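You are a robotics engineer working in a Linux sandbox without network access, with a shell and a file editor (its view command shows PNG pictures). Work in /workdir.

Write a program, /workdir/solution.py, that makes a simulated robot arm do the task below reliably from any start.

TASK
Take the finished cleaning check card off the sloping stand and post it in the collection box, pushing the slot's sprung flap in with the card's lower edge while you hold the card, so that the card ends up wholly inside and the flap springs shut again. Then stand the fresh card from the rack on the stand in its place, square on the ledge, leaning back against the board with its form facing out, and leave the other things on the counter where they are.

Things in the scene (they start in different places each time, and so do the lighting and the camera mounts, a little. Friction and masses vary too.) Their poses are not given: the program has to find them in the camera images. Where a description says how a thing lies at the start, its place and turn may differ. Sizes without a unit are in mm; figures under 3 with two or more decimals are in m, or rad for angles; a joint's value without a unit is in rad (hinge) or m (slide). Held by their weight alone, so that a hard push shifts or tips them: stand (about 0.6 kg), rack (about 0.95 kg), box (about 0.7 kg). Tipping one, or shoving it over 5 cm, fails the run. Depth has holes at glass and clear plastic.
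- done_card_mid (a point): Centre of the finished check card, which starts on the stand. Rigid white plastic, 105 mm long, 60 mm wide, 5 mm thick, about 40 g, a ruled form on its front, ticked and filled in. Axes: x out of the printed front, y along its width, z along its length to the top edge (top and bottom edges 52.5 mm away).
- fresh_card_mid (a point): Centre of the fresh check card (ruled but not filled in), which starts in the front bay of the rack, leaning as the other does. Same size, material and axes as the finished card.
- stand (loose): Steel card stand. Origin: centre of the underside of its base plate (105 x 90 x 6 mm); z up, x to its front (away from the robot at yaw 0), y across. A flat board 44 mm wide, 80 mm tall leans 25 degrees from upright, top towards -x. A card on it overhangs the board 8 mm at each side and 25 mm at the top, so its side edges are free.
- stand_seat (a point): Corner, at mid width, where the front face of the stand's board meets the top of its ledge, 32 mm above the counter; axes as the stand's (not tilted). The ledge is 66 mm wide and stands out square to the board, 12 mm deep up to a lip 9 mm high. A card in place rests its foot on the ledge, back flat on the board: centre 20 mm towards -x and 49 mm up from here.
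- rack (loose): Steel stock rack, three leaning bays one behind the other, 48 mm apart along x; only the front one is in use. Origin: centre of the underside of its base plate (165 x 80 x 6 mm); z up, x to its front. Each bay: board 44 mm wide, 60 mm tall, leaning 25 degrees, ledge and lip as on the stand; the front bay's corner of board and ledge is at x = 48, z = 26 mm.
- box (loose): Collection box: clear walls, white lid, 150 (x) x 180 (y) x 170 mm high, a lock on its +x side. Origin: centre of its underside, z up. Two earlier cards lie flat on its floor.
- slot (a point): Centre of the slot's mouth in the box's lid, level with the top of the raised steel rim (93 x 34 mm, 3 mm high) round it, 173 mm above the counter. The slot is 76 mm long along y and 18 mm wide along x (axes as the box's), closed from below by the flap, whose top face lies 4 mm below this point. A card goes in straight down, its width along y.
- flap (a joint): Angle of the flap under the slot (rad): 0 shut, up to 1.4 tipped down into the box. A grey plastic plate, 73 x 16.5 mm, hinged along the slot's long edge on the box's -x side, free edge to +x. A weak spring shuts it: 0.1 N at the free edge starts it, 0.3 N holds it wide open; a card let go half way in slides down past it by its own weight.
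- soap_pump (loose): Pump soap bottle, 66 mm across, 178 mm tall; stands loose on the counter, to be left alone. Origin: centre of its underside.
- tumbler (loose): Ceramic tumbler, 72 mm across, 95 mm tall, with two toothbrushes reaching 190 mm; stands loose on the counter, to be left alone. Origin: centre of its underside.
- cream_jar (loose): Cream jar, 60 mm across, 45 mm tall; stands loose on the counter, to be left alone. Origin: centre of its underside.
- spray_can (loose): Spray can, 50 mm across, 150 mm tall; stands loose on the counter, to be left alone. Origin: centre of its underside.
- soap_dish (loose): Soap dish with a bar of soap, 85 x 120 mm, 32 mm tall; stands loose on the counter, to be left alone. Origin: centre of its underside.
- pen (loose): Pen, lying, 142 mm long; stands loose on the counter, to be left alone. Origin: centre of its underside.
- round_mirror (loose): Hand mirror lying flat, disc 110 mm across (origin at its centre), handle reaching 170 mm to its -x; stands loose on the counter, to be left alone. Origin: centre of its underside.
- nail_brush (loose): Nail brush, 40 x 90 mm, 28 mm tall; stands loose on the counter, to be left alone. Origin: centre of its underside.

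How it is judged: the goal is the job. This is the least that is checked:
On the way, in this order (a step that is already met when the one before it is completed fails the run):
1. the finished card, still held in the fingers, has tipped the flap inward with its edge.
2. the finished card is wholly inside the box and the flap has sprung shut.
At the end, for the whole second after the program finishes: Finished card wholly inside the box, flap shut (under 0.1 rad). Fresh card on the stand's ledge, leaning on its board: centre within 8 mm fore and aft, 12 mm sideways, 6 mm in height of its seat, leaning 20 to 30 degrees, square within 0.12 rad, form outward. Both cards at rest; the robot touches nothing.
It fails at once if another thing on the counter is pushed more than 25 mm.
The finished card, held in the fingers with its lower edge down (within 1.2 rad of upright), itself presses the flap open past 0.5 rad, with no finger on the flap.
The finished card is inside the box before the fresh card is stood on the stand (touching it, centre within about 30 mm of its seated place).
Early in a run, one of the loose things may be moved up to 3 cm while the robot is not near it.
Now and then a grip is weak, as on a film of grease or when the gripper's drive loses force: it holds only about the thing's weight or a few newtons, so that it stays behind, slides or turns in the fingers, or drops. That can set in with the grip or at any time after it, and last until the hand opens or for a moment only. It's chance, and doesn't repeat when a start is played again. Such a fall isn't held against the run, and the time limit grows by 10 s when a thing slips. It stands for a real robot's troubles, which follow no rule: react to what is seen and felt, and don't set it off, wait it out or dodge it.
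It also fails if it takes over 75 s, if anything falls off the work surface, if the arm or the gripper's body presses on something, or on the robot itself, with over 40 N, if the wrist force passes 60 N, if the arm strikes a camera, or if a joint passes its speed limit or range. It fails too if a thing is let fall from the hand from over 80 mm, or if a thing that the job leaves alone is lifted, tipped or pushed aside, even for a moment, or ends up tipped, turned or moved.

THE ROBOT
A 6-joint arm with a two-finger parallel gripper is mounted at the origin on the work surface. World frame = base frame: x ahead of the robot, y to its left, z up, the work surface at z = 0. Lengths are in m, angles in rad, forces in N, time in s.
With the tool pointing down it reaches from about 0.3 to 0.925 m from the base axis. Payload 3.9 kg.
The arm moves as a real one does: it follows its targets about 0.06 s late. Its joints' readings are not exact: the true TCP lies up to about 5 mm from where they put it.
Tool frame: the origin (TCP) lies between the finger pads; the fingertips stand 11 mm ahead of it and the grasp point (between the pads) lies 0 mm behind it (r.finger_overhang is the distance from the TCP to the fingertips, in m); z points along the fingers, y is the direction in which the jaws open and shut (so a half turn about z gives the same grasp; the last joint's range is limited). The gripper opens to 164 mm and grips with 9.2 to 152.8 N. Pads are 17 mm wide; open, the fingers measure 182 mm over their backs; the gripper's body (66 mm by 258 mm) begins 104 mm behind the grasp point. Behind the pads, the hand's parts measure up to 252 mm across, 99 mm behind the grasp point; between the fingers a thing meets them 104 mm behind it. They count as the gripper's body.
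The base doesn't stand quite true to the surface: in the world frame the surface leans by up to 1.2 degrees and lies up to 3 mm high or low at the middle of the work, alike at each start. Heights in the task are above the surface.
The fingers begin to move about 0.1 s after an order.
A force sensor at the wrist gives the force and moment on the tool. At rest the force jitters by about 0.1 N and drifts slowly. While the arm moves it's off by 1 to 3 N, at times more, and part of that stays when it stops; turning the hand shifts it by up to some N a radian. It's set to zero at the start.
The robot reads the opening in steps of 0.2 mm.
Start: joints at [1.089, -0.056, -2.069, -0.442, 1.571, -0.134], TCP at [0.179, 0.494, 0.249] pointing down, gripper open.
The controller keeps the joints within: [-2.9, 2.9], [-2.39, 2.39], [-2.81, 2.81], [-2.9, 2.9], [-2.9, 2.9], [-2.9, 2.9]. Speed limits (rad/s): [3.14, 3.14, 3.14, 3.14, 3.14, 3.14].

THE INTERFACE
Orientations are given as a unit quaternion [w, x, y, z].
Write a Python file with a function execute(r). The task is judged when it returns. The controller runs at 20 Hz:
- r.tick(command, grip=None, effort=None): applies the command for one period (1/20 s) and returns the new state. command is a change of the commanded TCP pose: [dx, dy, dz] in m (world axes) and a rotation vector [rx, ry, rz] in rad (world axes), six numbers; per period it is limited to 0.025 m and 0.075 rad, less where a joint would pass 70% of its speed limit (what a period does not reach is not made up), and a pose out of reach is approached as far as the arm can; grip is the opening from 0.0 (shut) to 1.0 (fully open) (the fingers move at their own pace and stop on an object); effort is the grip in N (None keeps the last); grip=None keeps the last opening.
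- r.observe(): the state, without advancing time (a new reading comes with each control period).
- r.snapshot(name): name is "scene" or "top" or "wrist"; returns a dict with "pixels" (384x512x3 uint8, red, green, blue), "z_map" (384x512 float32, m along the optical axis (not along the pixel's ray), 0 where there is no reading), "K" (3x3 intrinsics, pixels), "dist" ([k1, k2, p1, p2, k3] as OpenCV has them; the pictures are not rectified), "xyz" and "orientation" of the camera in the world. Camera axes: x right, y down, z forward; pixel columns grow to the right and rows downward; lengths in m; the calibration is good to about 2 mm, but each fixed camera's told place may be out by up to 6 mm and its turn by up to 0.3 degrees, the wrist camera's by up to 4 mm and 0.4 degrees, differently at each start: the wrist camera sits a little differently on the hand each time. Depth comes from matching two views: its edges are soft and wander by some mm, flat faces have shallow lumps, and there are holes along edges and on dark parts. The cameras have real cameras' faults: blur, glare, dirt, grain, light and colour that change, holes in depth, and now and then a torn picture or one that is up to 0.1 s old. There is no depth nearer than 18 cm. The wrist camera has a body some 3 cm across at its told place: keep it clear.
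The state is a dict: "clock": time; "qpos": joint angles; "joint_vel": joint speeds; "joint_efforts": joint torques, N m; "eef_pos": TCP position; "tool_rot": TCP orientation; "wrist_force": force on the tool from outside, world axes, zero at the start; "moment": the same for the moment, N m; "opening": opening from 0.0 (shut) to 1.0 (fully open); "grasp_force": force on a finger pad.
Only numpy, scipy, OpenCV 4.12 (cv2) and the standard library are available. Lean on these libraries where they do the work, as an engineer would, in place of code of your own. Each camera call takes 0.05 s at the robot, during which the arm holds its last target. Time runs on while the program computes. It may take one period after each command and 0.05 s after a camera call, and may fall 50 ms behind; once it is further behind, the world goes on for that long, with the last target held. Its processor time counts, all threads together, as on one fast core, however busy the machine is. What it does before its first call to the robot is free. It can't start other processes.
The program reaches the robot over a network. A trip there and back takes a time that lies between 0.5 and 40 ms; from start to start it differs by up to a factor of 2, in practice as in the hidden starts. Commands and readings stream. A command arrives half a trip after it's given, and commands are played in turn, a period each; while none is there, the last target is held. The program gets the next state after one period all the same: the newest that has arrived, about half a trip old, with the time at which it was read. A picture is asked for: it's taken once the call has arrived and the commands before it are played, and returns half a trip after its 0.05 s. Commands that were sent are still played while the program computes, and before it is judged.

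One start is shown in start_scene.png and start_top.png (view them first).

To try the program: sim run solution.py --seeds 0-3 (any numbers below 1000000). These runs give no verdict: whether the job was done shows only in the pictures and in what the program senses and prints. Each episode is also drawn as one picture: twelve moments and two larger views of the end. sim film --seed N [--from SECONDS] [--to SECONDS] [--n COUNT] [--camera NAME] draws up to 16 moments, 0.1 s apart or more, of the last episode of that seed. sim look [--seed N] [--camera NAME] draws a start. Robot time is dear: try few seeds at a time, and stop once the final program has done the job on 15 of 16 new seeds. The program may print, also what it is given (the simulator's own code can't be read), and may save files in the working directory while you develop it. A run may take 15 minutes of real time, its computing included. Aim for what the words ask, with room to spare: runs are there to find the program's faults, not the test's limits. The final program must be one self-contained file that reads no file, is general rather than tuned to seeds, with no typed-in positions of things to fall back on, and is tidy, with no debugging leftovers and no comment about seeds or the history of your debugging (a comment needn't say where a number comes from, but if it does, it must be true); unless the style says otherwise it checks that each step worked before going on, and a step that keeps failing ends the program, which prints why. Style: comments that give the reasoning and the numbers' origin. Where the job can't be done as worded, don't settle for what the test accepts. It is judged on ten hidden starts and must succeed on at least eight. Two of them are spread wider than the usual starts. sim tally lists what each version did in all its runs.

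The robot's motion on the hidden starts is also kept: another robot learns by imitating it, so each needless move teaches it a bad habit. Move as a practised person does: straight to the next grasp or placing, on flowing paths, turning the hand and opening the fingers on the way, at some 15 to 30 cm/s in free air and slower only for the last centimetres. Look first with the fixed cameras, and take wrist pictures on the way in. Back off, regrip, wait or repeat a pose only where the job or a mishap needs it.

View /workdir/start_scene.png

View /workdir/start_top.png

```bash
cd /workdir; ls -la; sim --help; sim run --help; sim look --help; sim film --help; nproc; python3 -c "import numpy, scipy, cv2; print(numpy.__version__, scipy.__version__, cv2.__version__)"; python3 -c "import matplotlib"
```

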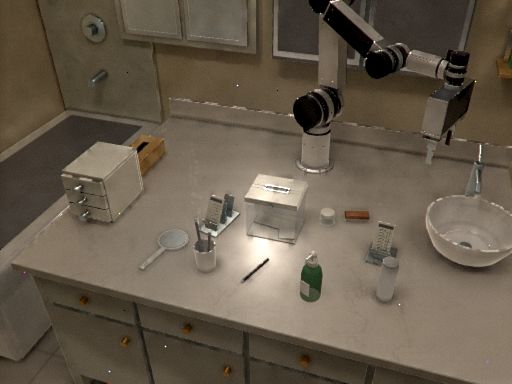

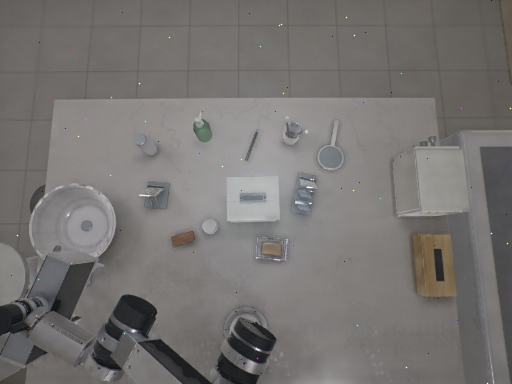

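```text
total 500
drwxr-xr-x  3 agent agent   4096 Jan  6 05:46 .
drwxr-xr-x 23 root  root    4096 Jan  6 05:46 ..
drwxr-xr-x  2 agent agent   4096 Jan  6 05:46 pics
-rw-r--r--  1 agent agent 294194 Jan  1  1970 start_scene.png
-rw-r--r--  1 agent agent 201789 Jan  1  1970 start_top.png
usage: sim [-h] {run,look,film,tally} ...

positional arguments:
  {run,look,film,tally}

options:
  -h, --help            show this help message and exit
usage: sim run [-h] [--seeds SEEDS] [--film] program

positional arguments:
  program

options:
  -h, --help     show this help message and exit
  --seeds SEEDS
  --film
usage: sim look [-h] [--seed SEED] [--camera CAMERA]

options:
  -h, --help       show this help message and exit
  --seed SEED
  --camera CAMERA
usage: sim film [-h] [--seed SEED] [--from START] [--to STOP] [--n N]
                [--camera CAMERA]

options:
  -h, --help       show this help message and exit
  --seed SEED
  --from START
  --to STOP
  --n N
  --camera CAMERA
4
2.3.5 1.16.1 4.12.0
Traceback (most recent call last):
  File "<string>", line 1, in <module>
    import matplotlib
ModuleNotFoundError: No module named 'matplotlib'
```

```bash
cd /workdir; for s in 1 2 3; do sim look --seed $s; done; sim look --seed 1 --camera wrist; ls pics; sim tally
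```

```bash
cd /workdir; mkdir -p data; cat > grab.py <<'E'
import numpy as np, pickle, time, os, glob
def execute(r):
    s=r.observe(); print(s); print([a for a in dir(r) if not a.startswith('_')], r.finger_overhang)
    out={'state':s}
    for n in ['top','scene','wrist','top','scene']:
        d=r.snapshot(n); out.setdefault(n,[]).append(d)
        print(n,{k:v for k,v in d.items() if k not in('pixels','z_map')})
    i=len(glob.glob('data/g*.pkl'))
    pickle.dump(out,open('data/g%03d.pkl'%i,'wb'))
E
sim run grab.py --seeds 0; ls data pics
```

```text
picture: /workdir/pics/look_1.png
picture: /workdir/pics/look_2.png
picture: /workdir/pics/look_3.png
picture: /workdir/pics/look_4.png
look_1.png
look_2.png
look_3.png
look_4.png
no runs yet
```

```text
seed 0: ran (1.58 s)
  peaks (forces smoothed over 0.04 s; joint_speed as a share of its limit): {'wrist_N': 0.03, 'joint_speed': 0.0}
  printed:
    {'clock': 0.0, 'qpos': array([ 1.08880453, -0.05598215, -2.06954121, -0.44137718,  1.57080621,
           -0.13420362]), 'joint_vel': array([ 1.05006413e-03, -3.71118929e-04, -1.55570961e-03, -5.30642466e-04,
           -1.14684565e-03, -8.79782412e-05]), 'joint_efforts': array([-4.24835956e-01, -2.63736465e+01,  2.95818195e+01, -7.87488976e+00,
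           -5.68377171e-02,  2.55664373e-02]), 'eef_pos': array([0.17875441, 0.49320444, 0.24889109]), 'tool_rot': array([ 3.13858880e-04,  8.18785261e-01,  5.74099484e-01, -6.17620532e-04]), 'wrist_force': array([0., 0., 0.]), 'moment': array([-8.65814297e-05, -1.21822838e-03,  7.36919014e-04]), 'grasp_force': 0.0, 'opening': 0.9999390466902353}
    ['MotionError', 'finger_overhang', 'observe', 'snapshot', 'tick'] 0.011
    top {'K': array([[313.448,   0.   , 255.484],
           [  0.   , 313.032, 190.444],
           [  0.   ,   0.   ,   1.   ]]), 'dist': array([-0.05131,  0.06301, -0.00028,  0.00131, -0.0217 ]), 'xyz': array([ 0.34449273, -0.05606675,  1.24911659]), 'orientation': array([ 0.06113708, -0.70186462,  0.70713802, -0.0600344 ])}
    scene {'K': array([[482.77333333,   0.        , 269.9       ],
           [  0.        , 482.77333333, 203.55333333],
           [  0.        ,   0.        ,   1.        ]]), 'dist': array([-0.0103,  0.    ,  0.    ,  0.    ,  0.    ]), 'xyz': array([1.84411152, 0.37735324, 1.10757131]), 'orientation': array([-0.27467214,  0.51919186,  0.72184918, -0.36596283])}
    wrist {'K': array([[390.45333333,   0.        , 250.04933333],
           [  0.        , 390.45333333, 185.73466667],
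           [  0.        ,   0.        ,   1.        ]]), 'dist': array([0., 0., 0., 0., 0.]), 'xyz': array([0.20265176, 0.56778109, 0.47057608]), 'orientation': array([ 0.11117926,  0.97864497, -0.17183769, -0.01910493])}
    top {'K': array([[313.448,   0.   , 255.484],
           [  0.   , 313.032, 190.444],
           [  0.   ,   0.   ,   1.   ]]), 'dist': array([-0.05131,  0.06301, -0.00028,  0.00131, -0.0217 ]), 'xyz': array([ 0.34449273, -0.05606675,  1.24911659]), 'orientation': array([ 0.06113708, -0.70186462,  0.70713802, -0.0600344 ])}
    scene {'K': array([[482.77333333,   0.        , 269.9       ],
           [  0.        , 482.77333333, 203.55333333],
           [  0.        ,   0.        ,   1.        ]]), 'dist': array([-0.0103,  0.    ,  0.    ,  0.    ,  0.    ]), 'xyz': array([1.84411152, 0.37735324, 1.10757131]), 'orientation': array([-0.27467214,  0.51919186,  0.72184918, -0.36596283])}
1 run
data:
g000.pkl

pics:
look_1.png
look_2.png
look_3.png
look_4.png
```

View /workdir/pics/look_1.png

View /workdir/pics/look_2.png

View /workdir/pics/look_3.png

View /workdir/pics/look_4.png

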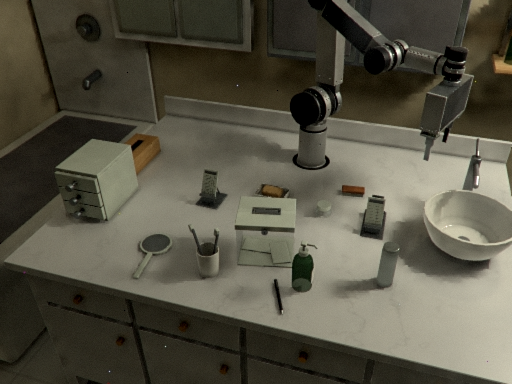

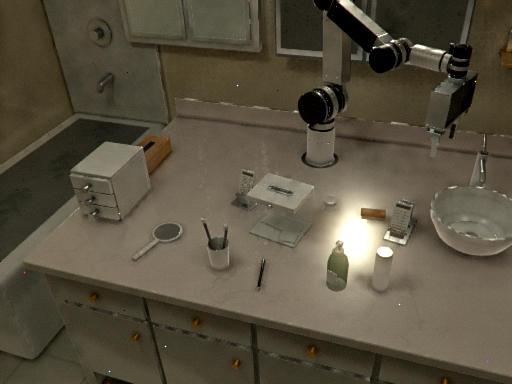

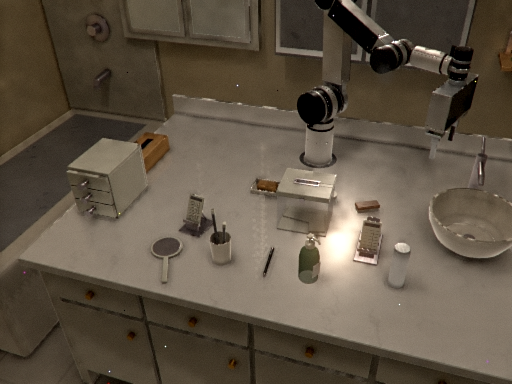

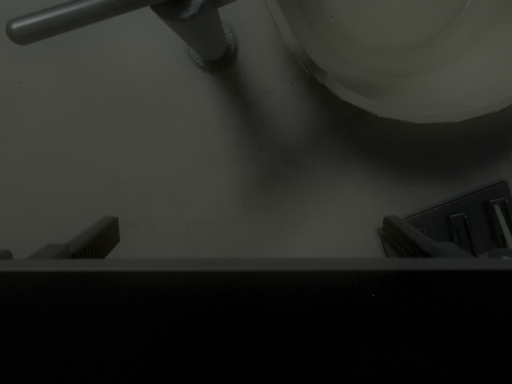

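```bash
cd /workdir; sed -i '/print/d' grab.py; sed -i 's/^    out={/    s=r.observe()\n    out={/' grab.py; sim run grab.py --seeds 1-11 | grep -v peaks
cat > lib.py <<'E'
import numpy as np, cv2, pickle
from scipy.spatial.transform import Rotation as Rot
def R(q): return Rot.from_quat([q[1],q[2],q[3],q[0]]).as_matrix()
def cloud(d):
    h,w=d['z_map'].shape
    uv=np.stack(np.meshgrid(np.arange(w),np.arange(h)),-1).reshape(-1,1,2).astype(np.float64)
    n=cv2.undistortPoints(uv,d['K'],d['dist']).reshape(h,w,2)
    z=d['z_map'][...,None]
    P=np.concatenate([n*z,z],-1)@R(d['orientation']).T+d['xyz']
    P[d['z_map']==0]=np.nan
    return P
def hv(P,lo=-0.02,hi=0.2):
    z=P[...,2]; im=cv2.applyColorMap((np.clip(np.nan_to_num((z-lo)/(hi-lo)),0,1)*255).astype(np.uint8),cv2.COLORMAP_TURBO); im[np.isnan(z)]=0; return im
E
cat > v1.py <<'E'
from lib import *
g=pickle.load(open('data/g000.pkl','rb'))
s=g['state'];w=g['wrist'][0]
Rt=R(s['tool_rot']);print(Rt.round(3));print(Rt.T@(w['xyz']-s['eef_pos']));print((Rt.T@R(w['orientation'])).round(3))
rows=[]
for n,sl in (('top',np.s_[100:280,110:370]),('scene',np.s_[140:320,160:420])):
    d=g[n][0];P=cloud(d)
    rows.append(np.hstack([cv2.resize(a[sl],None,fx=3,fy=3,interpolation=cv2.INTER_NEAREST) for a in (d['pixels'][...,::-1],hv(P))]))
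cv2.imwrite('v.png',np.vstack(rows))
E
python3 v1.py
```

View /workdir/v.png

```text
seed 1: ran (1.57 s)
seed 2: ran (1.58 s)
seed 3: ran (1.58 s)
seed 4: ran (1.59 s)
seed 5: ran (1.58 s)
seed 6: ran (1.59 s)
seed 7: ran (1.57 s)
seed 8: ran (1.59 s)
seed 9: ran (1.58 s)
seed 10: ran (1.58 s)
seed 11: ran (1.58 s)
11 run
[[ 0.341  0.94  -0.001]
 [ 0.94  -0.341 -0.001]
 [-0.001 -0.    -1.   ]]
[ 0.07795216 -0.00299386 -0.22179156]
[[ 0.    -0.975 -0.223]
 [ 1.     0.     0.001]
 [-0.001 -0.223  0.975]]
```

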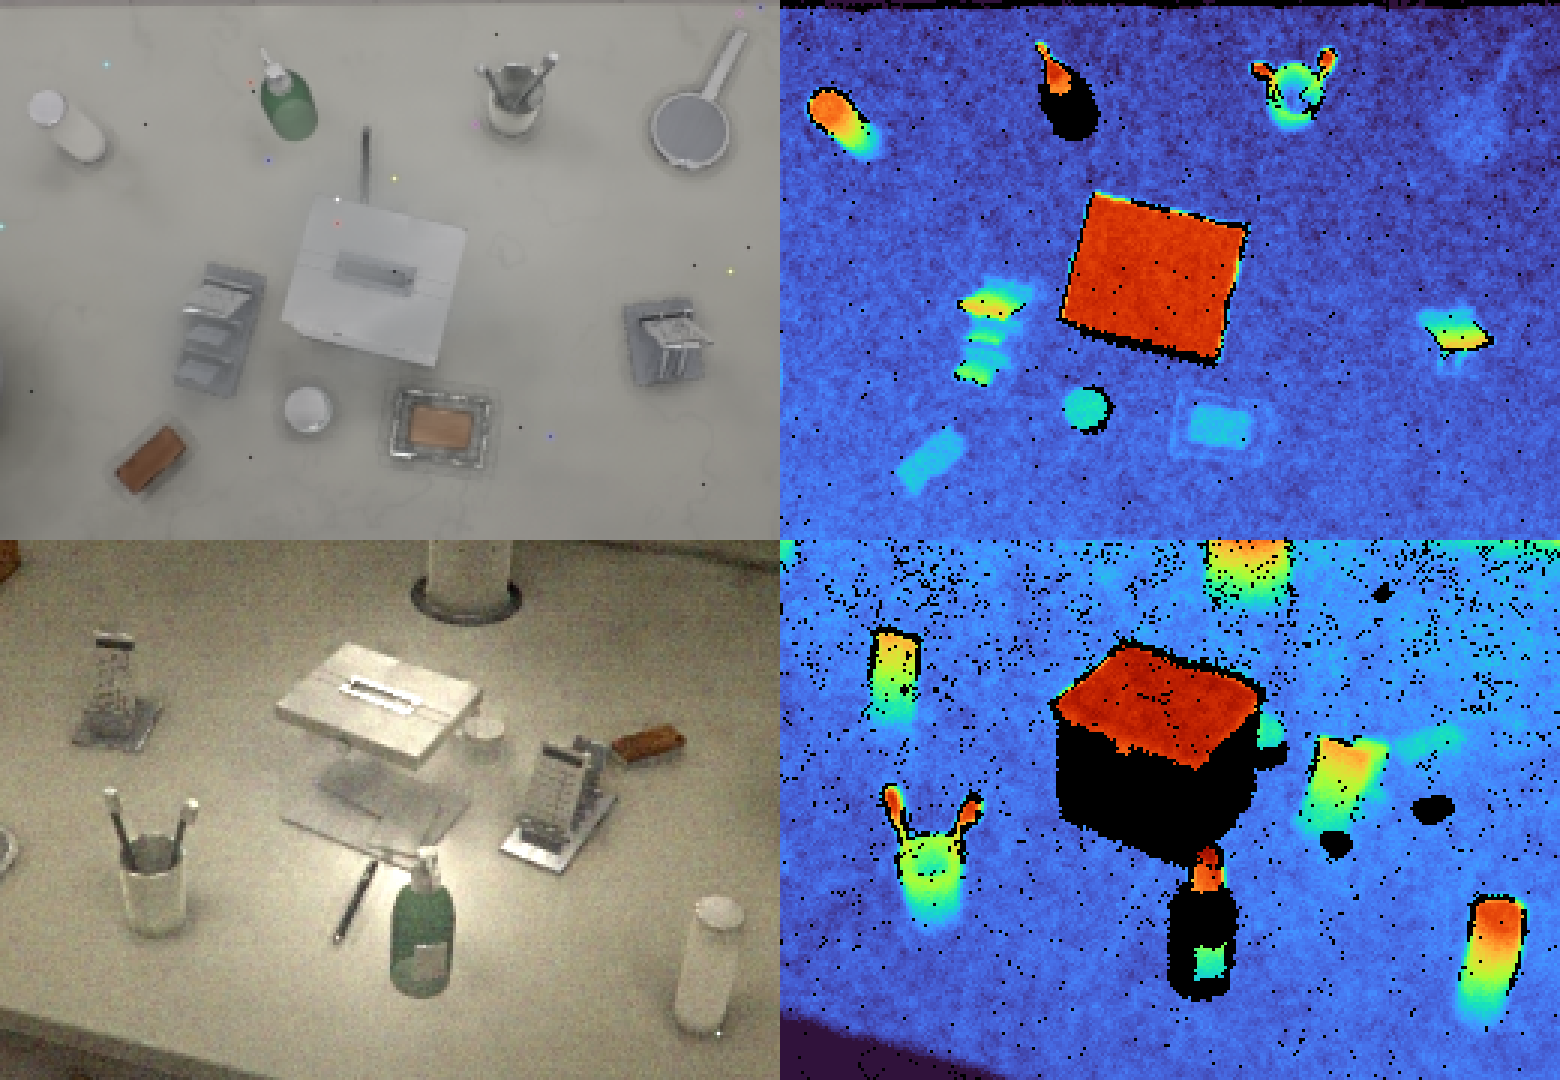

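```bash
cd /workdir; cat > v2.py <<'E'
from lib import *
ims=[];hs=[]
for i in range(12):
    g=pickle.load(open('data/g%03d.pkl'%i,'rb'))
    d=g['top'][0];P=cloud(d); sl=np.s_[100:290,110:370]
    ims.append(cv2.resize(d['pixels'][...,::-1][sl],None,fx=2,fy=2))
    # ortho height map
    H=np.full((300,400),np.nan)
    for d in (g['top'][0],g['scene'][0]):
        Q=cloud(d).reshape(-1,3);Q=Q[np.isfinite(Q[:,0])]
        rr=((0.95-Q[:,0])/0.0025).astype(int);cc=((0.5-Q[:,1])/0.0025).astype(int)
        ok=(rr>=0)&(rr<300)&(cc>=0)&(cc<400)
        np.fmax.at(H,(rr[ok],cc[ok]),Q[ok,2])
    hs.append(hv(np.dstack([H,H,H])))
    s=g['state'];w=g['wrist'][0];Rt=R(s['tool_rot'])
    print(i,(Rt.T@(w['xyz']-s['eef_pos'])).round(4),Rot.from_matrix(Rt.T@R(w['orientation'])).as_euler('ZYX',degrees=True).round(2),w['K'][0].round(1),g['top'][0]['xyz'].round(3),g['scene'][0]['xyz'].round(3))
cv2.imwrite('v.png',np.vstack([np.hstack(ims[i:i+3]) for i in range(0,12,3)]))
cv2.imwrite('v2.png',np.vstack([np.hstack(hs[i:i+4]) for i in range(0,12,4)]))
E
python3 v2.py
```

View /workdir/v.png

View /workdir/v2.png

```text
0 [ 0.078  -0.003  -0.2218] [ 8.999e+01  6.000e-02 -1.288e+01] [390.5   0.  250. ] [ 0.344 -0.056  1.249] [1.844 0.377 1.108]
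1 [ 0.078  -0.003  -0.2218] [ 8.999e+01  6.000e-02 -1.288e+01] [390.5   0.  250. ] [ 0.352 -0.045  1.276] [1.862 0.368 1.094]
2 [ 0.0779 -0.003  -0.2218] [ 8.999e+01  6.000e-02 -1.288e+01] [390.5   0.  250. ] [ 0.339 -0.029  1.276] [1.863 0.384 1.093]
3 [ 0.078  -0.003  -0.2218] [ 8.999e+01  6.000e-02 -1.288e+01] [390.5   0.  250. ] [ 0.327 -0.046  1.271] [1.846 0.356 1.069]
4 [ 0.078  -0.003  -0.2218] [ 8.999e+01  6.000e-02 -1.288e+01] [390.5   0.  250. ] [ 0.328 -0.059  1.274] [1.86  0.393 1.094]
5 [ 0.0779 -0.003  -0.2218] [ 8.999e+01  6.000e-02 -1.288e+01] [390.5   0.  250. ] [ 0.337 -0.034  1.261] [1.85  0.365 1.093]
6 [ 0.078  -0.003  -0.2218] [ 8.999e+01  6.000e-02 -1.288e+01] [390.5   0.  250. ] [ 0.364 -0.06   1.263] [1.846 0.372 1.1  ]
7 [ 0.078  -0.003  -0.2218] [ 8.999e+01  6.000e-02 -1.288e+01] [390.5   0.  250. ] [ 0.324 -0.055  1.255] [1.838 0.36  1.069]
8 [ 0.078  -0.003  -0.2218] [ 8.999e+01  6.000e-02 -1.288e+01] [390.5   0.  250. ] [ 0.359 -0.037  1.266] [1.877 0.377 1.068]
9 [ 0.0779 -0.003  -0.2218] [ 8.999e+01  6.000e-02 -1.288e+01] [390.5   0.  250. ] [ 0.338 -0.046  1.275] [1.851 0.384 1.08 ]
10 [ 0.078  -0.003  -0.2218] [ 8.999e+01  6.000e-02 -1.288e+01] [390.5   0.  250. ] [ 0.334 -0.054  1.281] [1.839 0.394 1.093]
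11 [ 0.078  -0.003  -0.2218] [ 8.999e+01  6.000e-02 -1.288e+01] [390.5   0.  250. ] [ 0.364 -0.055  1.28 ] [1.847 0.382 1.092]
```

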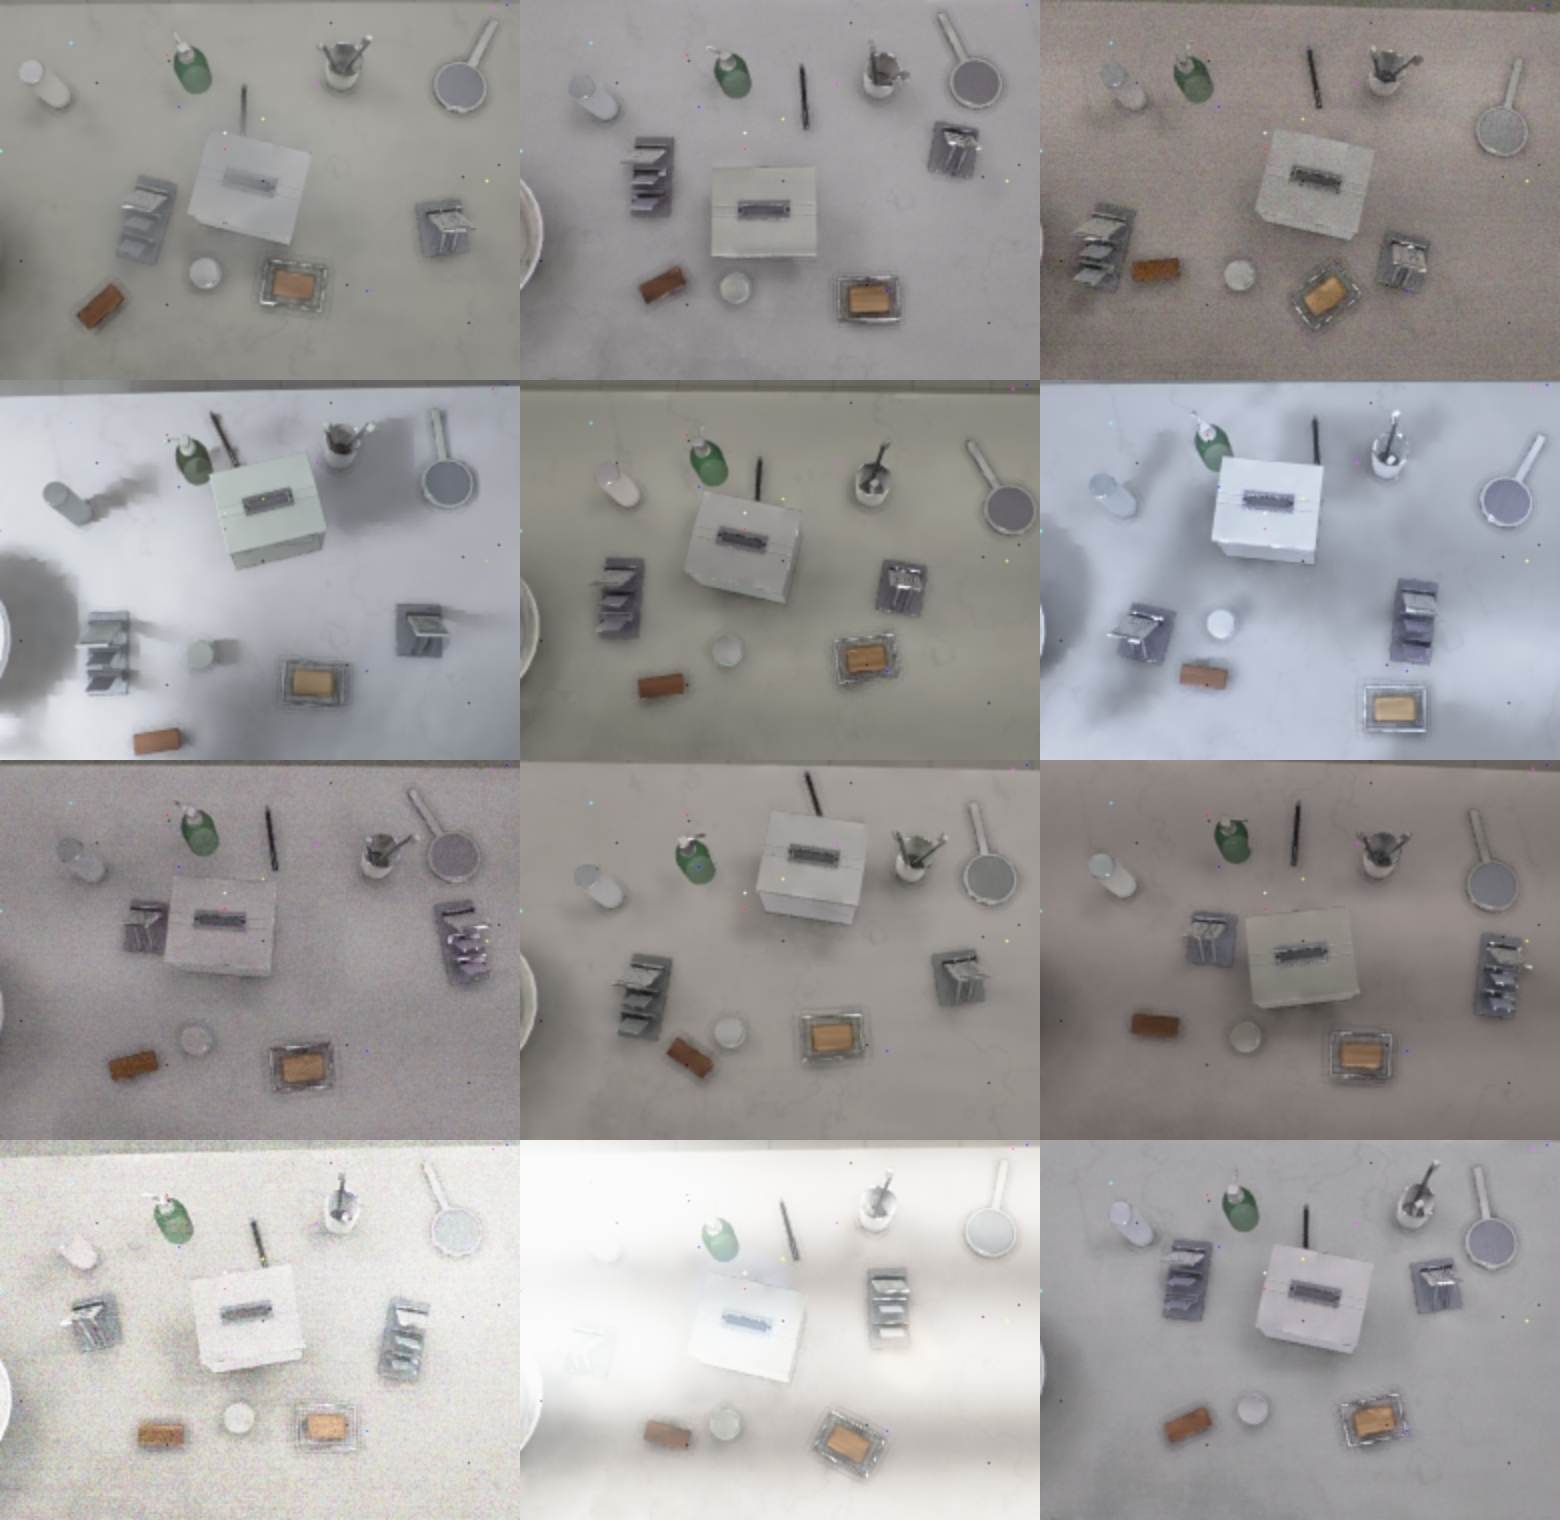

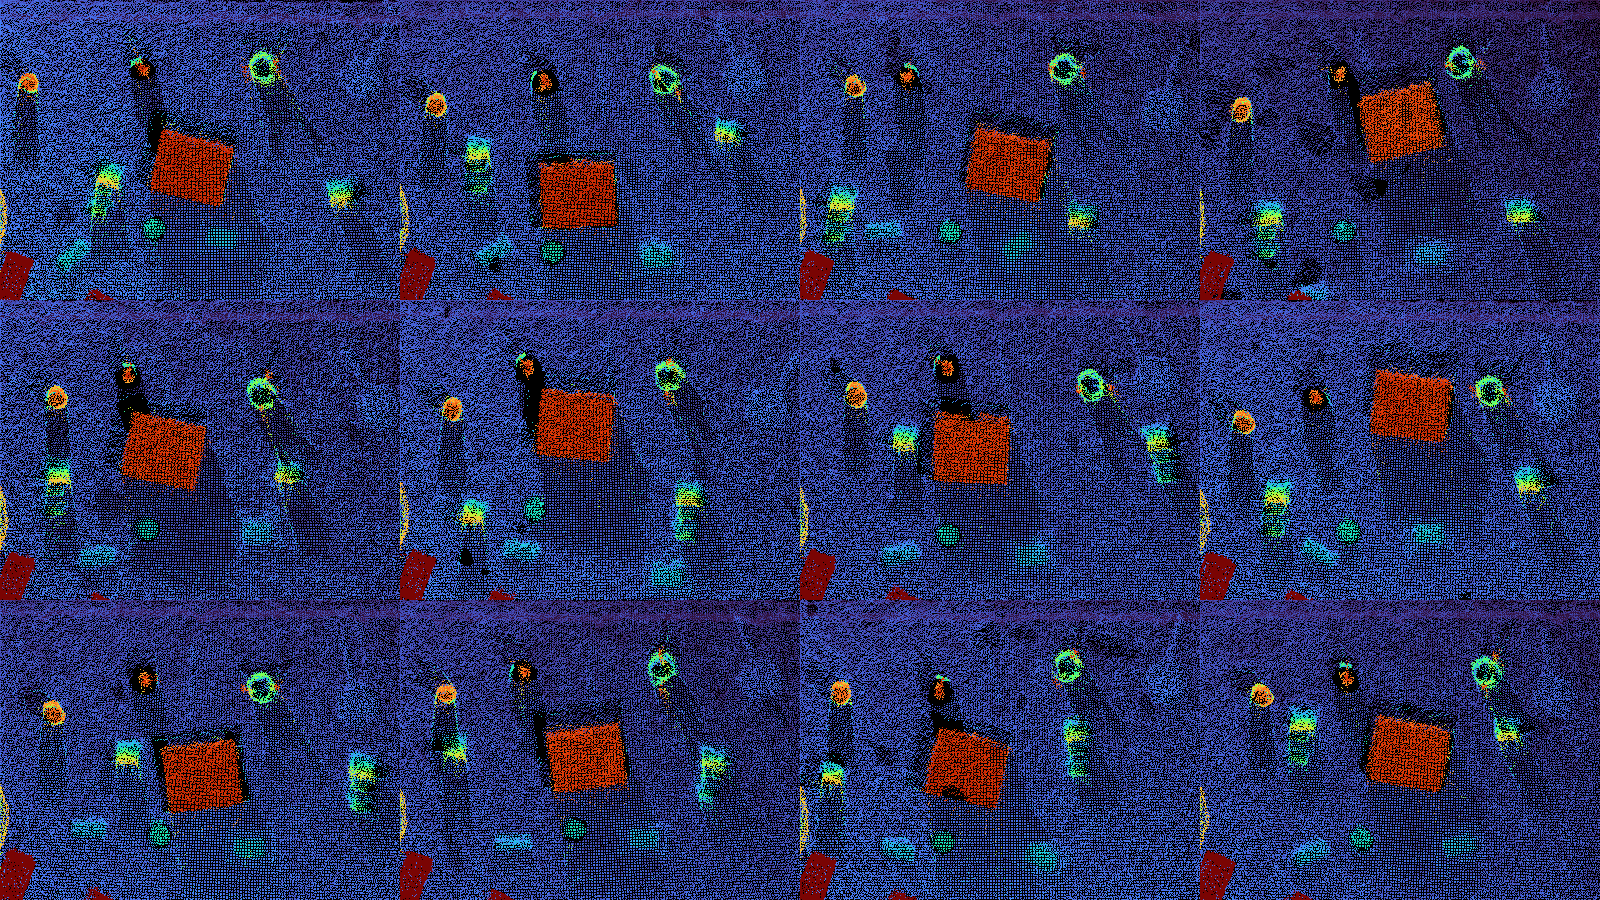

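```bash
cd /workdir; cat > v3.py <<'E'
from lib import *
from scipy import ndimage as ni
import time
for i in range(12):
    g=pickle.load(open('data/g%03d.pkl'%i,'rb'))
    for n in ('top','scene'):
      for d in g[n][:1]:
        P=cloud(d);Q=P.reshape(-1,3)
        m=(Q[:,0]>0.25)&(Q[:,0]<0.85)&(abs(Q[:,1])<0.45)&(abs(Q[:,2])<0.035);Q=Q[m]
        A=np.c_[Q[:,0]-.55,Q[:,1],np.ones(len(Q))];k=np.ones(len(Q),bool)
        for t in (0.015,0.008,0.006):
            c=np.linalg.lstsq(A[k],Q[k,2],rcond=None)[0];r=Q[:,2]-A@c;k=abs(r)<t
        h=P[...,2]-(c[0]*(P[...,0]-.55)+c[1]*P[...,1]+c[2])
        m=(abs(h-0.17)<0.015)&(P[...,0]>.25)&(P[...,0]<.9)&(abs(P[...,1])<.4)
        lab,nn=ni.label(ni.binary_opening(m,iterations=1));b=np.argmax(np.bincount(lab.ravel())[1:])+1
        L=P[lab==b];rect=cv2.minAreaRect((L[:,:2]*1000).astype(np.float32))
        print(i,n,np.degrees(c[:2]).round(2),(c[2]*1e3).round(1),'sd',(r[k].std()*1e3).round(1),'lid',(np.median(h[lab==b])*1e3).round(1),np.round(rect[0],1),np.round(rect[1]),round(rect[2],1))
E
python3 v3.py
```

```text
0 top [-0.98  0.28] 1.7 sd 3.0 lid 169.6 [530.2  21.8] [186. 156.] 76.0
0 scene [-1.15  0.45] 11.0 sd 3.0 lid 169.3 [521.1  19.9] [198. 178.] 77.9
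1 top [-0.91  0.03] 5.1 sd 3.0 lid 169.9 [458.8  54.8] [155. 182.] 1.4
1 scene [-0.79  0.02] 0.8 sd 3.1 lid 170.1 [458.5  54.7] [192. 187.] 5.3
2 top [-0.74  0.24] 3.8 sd 3.1 lid 169.4 [538.4 -21.7] [187. 157.] 78.3
2 scene [-1.05  0.55] -2.4 sd 3.0 lid 168.8 [533.9 -15.3] [196. 176.] 76.0
3 top [-0.98  0.51] -4.2 sd 3.0 lid 169.8 [641.    2.4] [161. 184.] 12.7
3 scene [-0.95  0.26] -5.5 sd 3.0 lid 169.9 [647.2  -6.9] [182. 186.] 13.8
4 top [-1.04  0.24] -4.0 sd 3.1 lid 169.2 [570.2  90.9] [189. 160.] 77.7
4 scene [-1.16  0.16] 8.4 sd 3.1 lid 168.2 [567.   88.6] [199. 177.] 76.9
5 top [-0.94  0.25] 0.2 sd 3.0 lid 170.1 [631.8  64.2] [184. 159.] 85.0
5 scene [-1.22  0.14] 8.4 sd 3.0 lid 168.4 [635.1  58.5] [193. 178.] 85.2
6 top [-0.84 -0.07] -0.4 sd 3.0 lid 169.4 [573.1  72.3] [188. 160.] 86.4
6 scene [-0.74  0.14] 3.0 sd 3.0 lid 169.1 [577.7  70.1] [191. 182.] 88.4
7 top [-0.69  0.14] 2.5 sd 3.0 lid 169.4 [683.1 -29.3] [186. 159.] 83.1
7 scene [-1.14  0.17] 6.5 sd 3.0 lid 169.5 [678.4 -26. ] [197. 176.] 81.2
8 top [-0.99  0.18] 5.5 sd 3.0 lid 169.4 [505.4  -6. ] [157. 184.] 8.6
8 scene [-0.66 -0.05] -2.8 sd 3.1 lid 168.3 [507.3  -7.7] [177. 188.] 6.1
9 top [-0.8   0.16] 0.5 sd 3.1 lid 169.6 [558.8  35.4] [160. 184.] 7.4
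9 scene [-0.98  0.45] -2.8 sd 3.0 lid 168.3 [545.3  31.2] [183. 186.] 7.8
10 top [-1.09  0.17] 3.3 sd 3.0 lid 169.3 [524.7  84.5] [189. 158.] 76.5
10 scene [-1.16  0.06] 4.3 sd 3.1 lid 169.9 [526.4  78.8] [200. 179.] 76.5
11 top [-0.96  0.42] 1.2 sd 3.0 lid 169.6 [560.7 -23.8] [184. 157.] 79.8
11 scene [-0.83  0.13] -2.9 sd 3.1 lid 170.5 [561.4 -20.8] [199. 173.] 78.1
```

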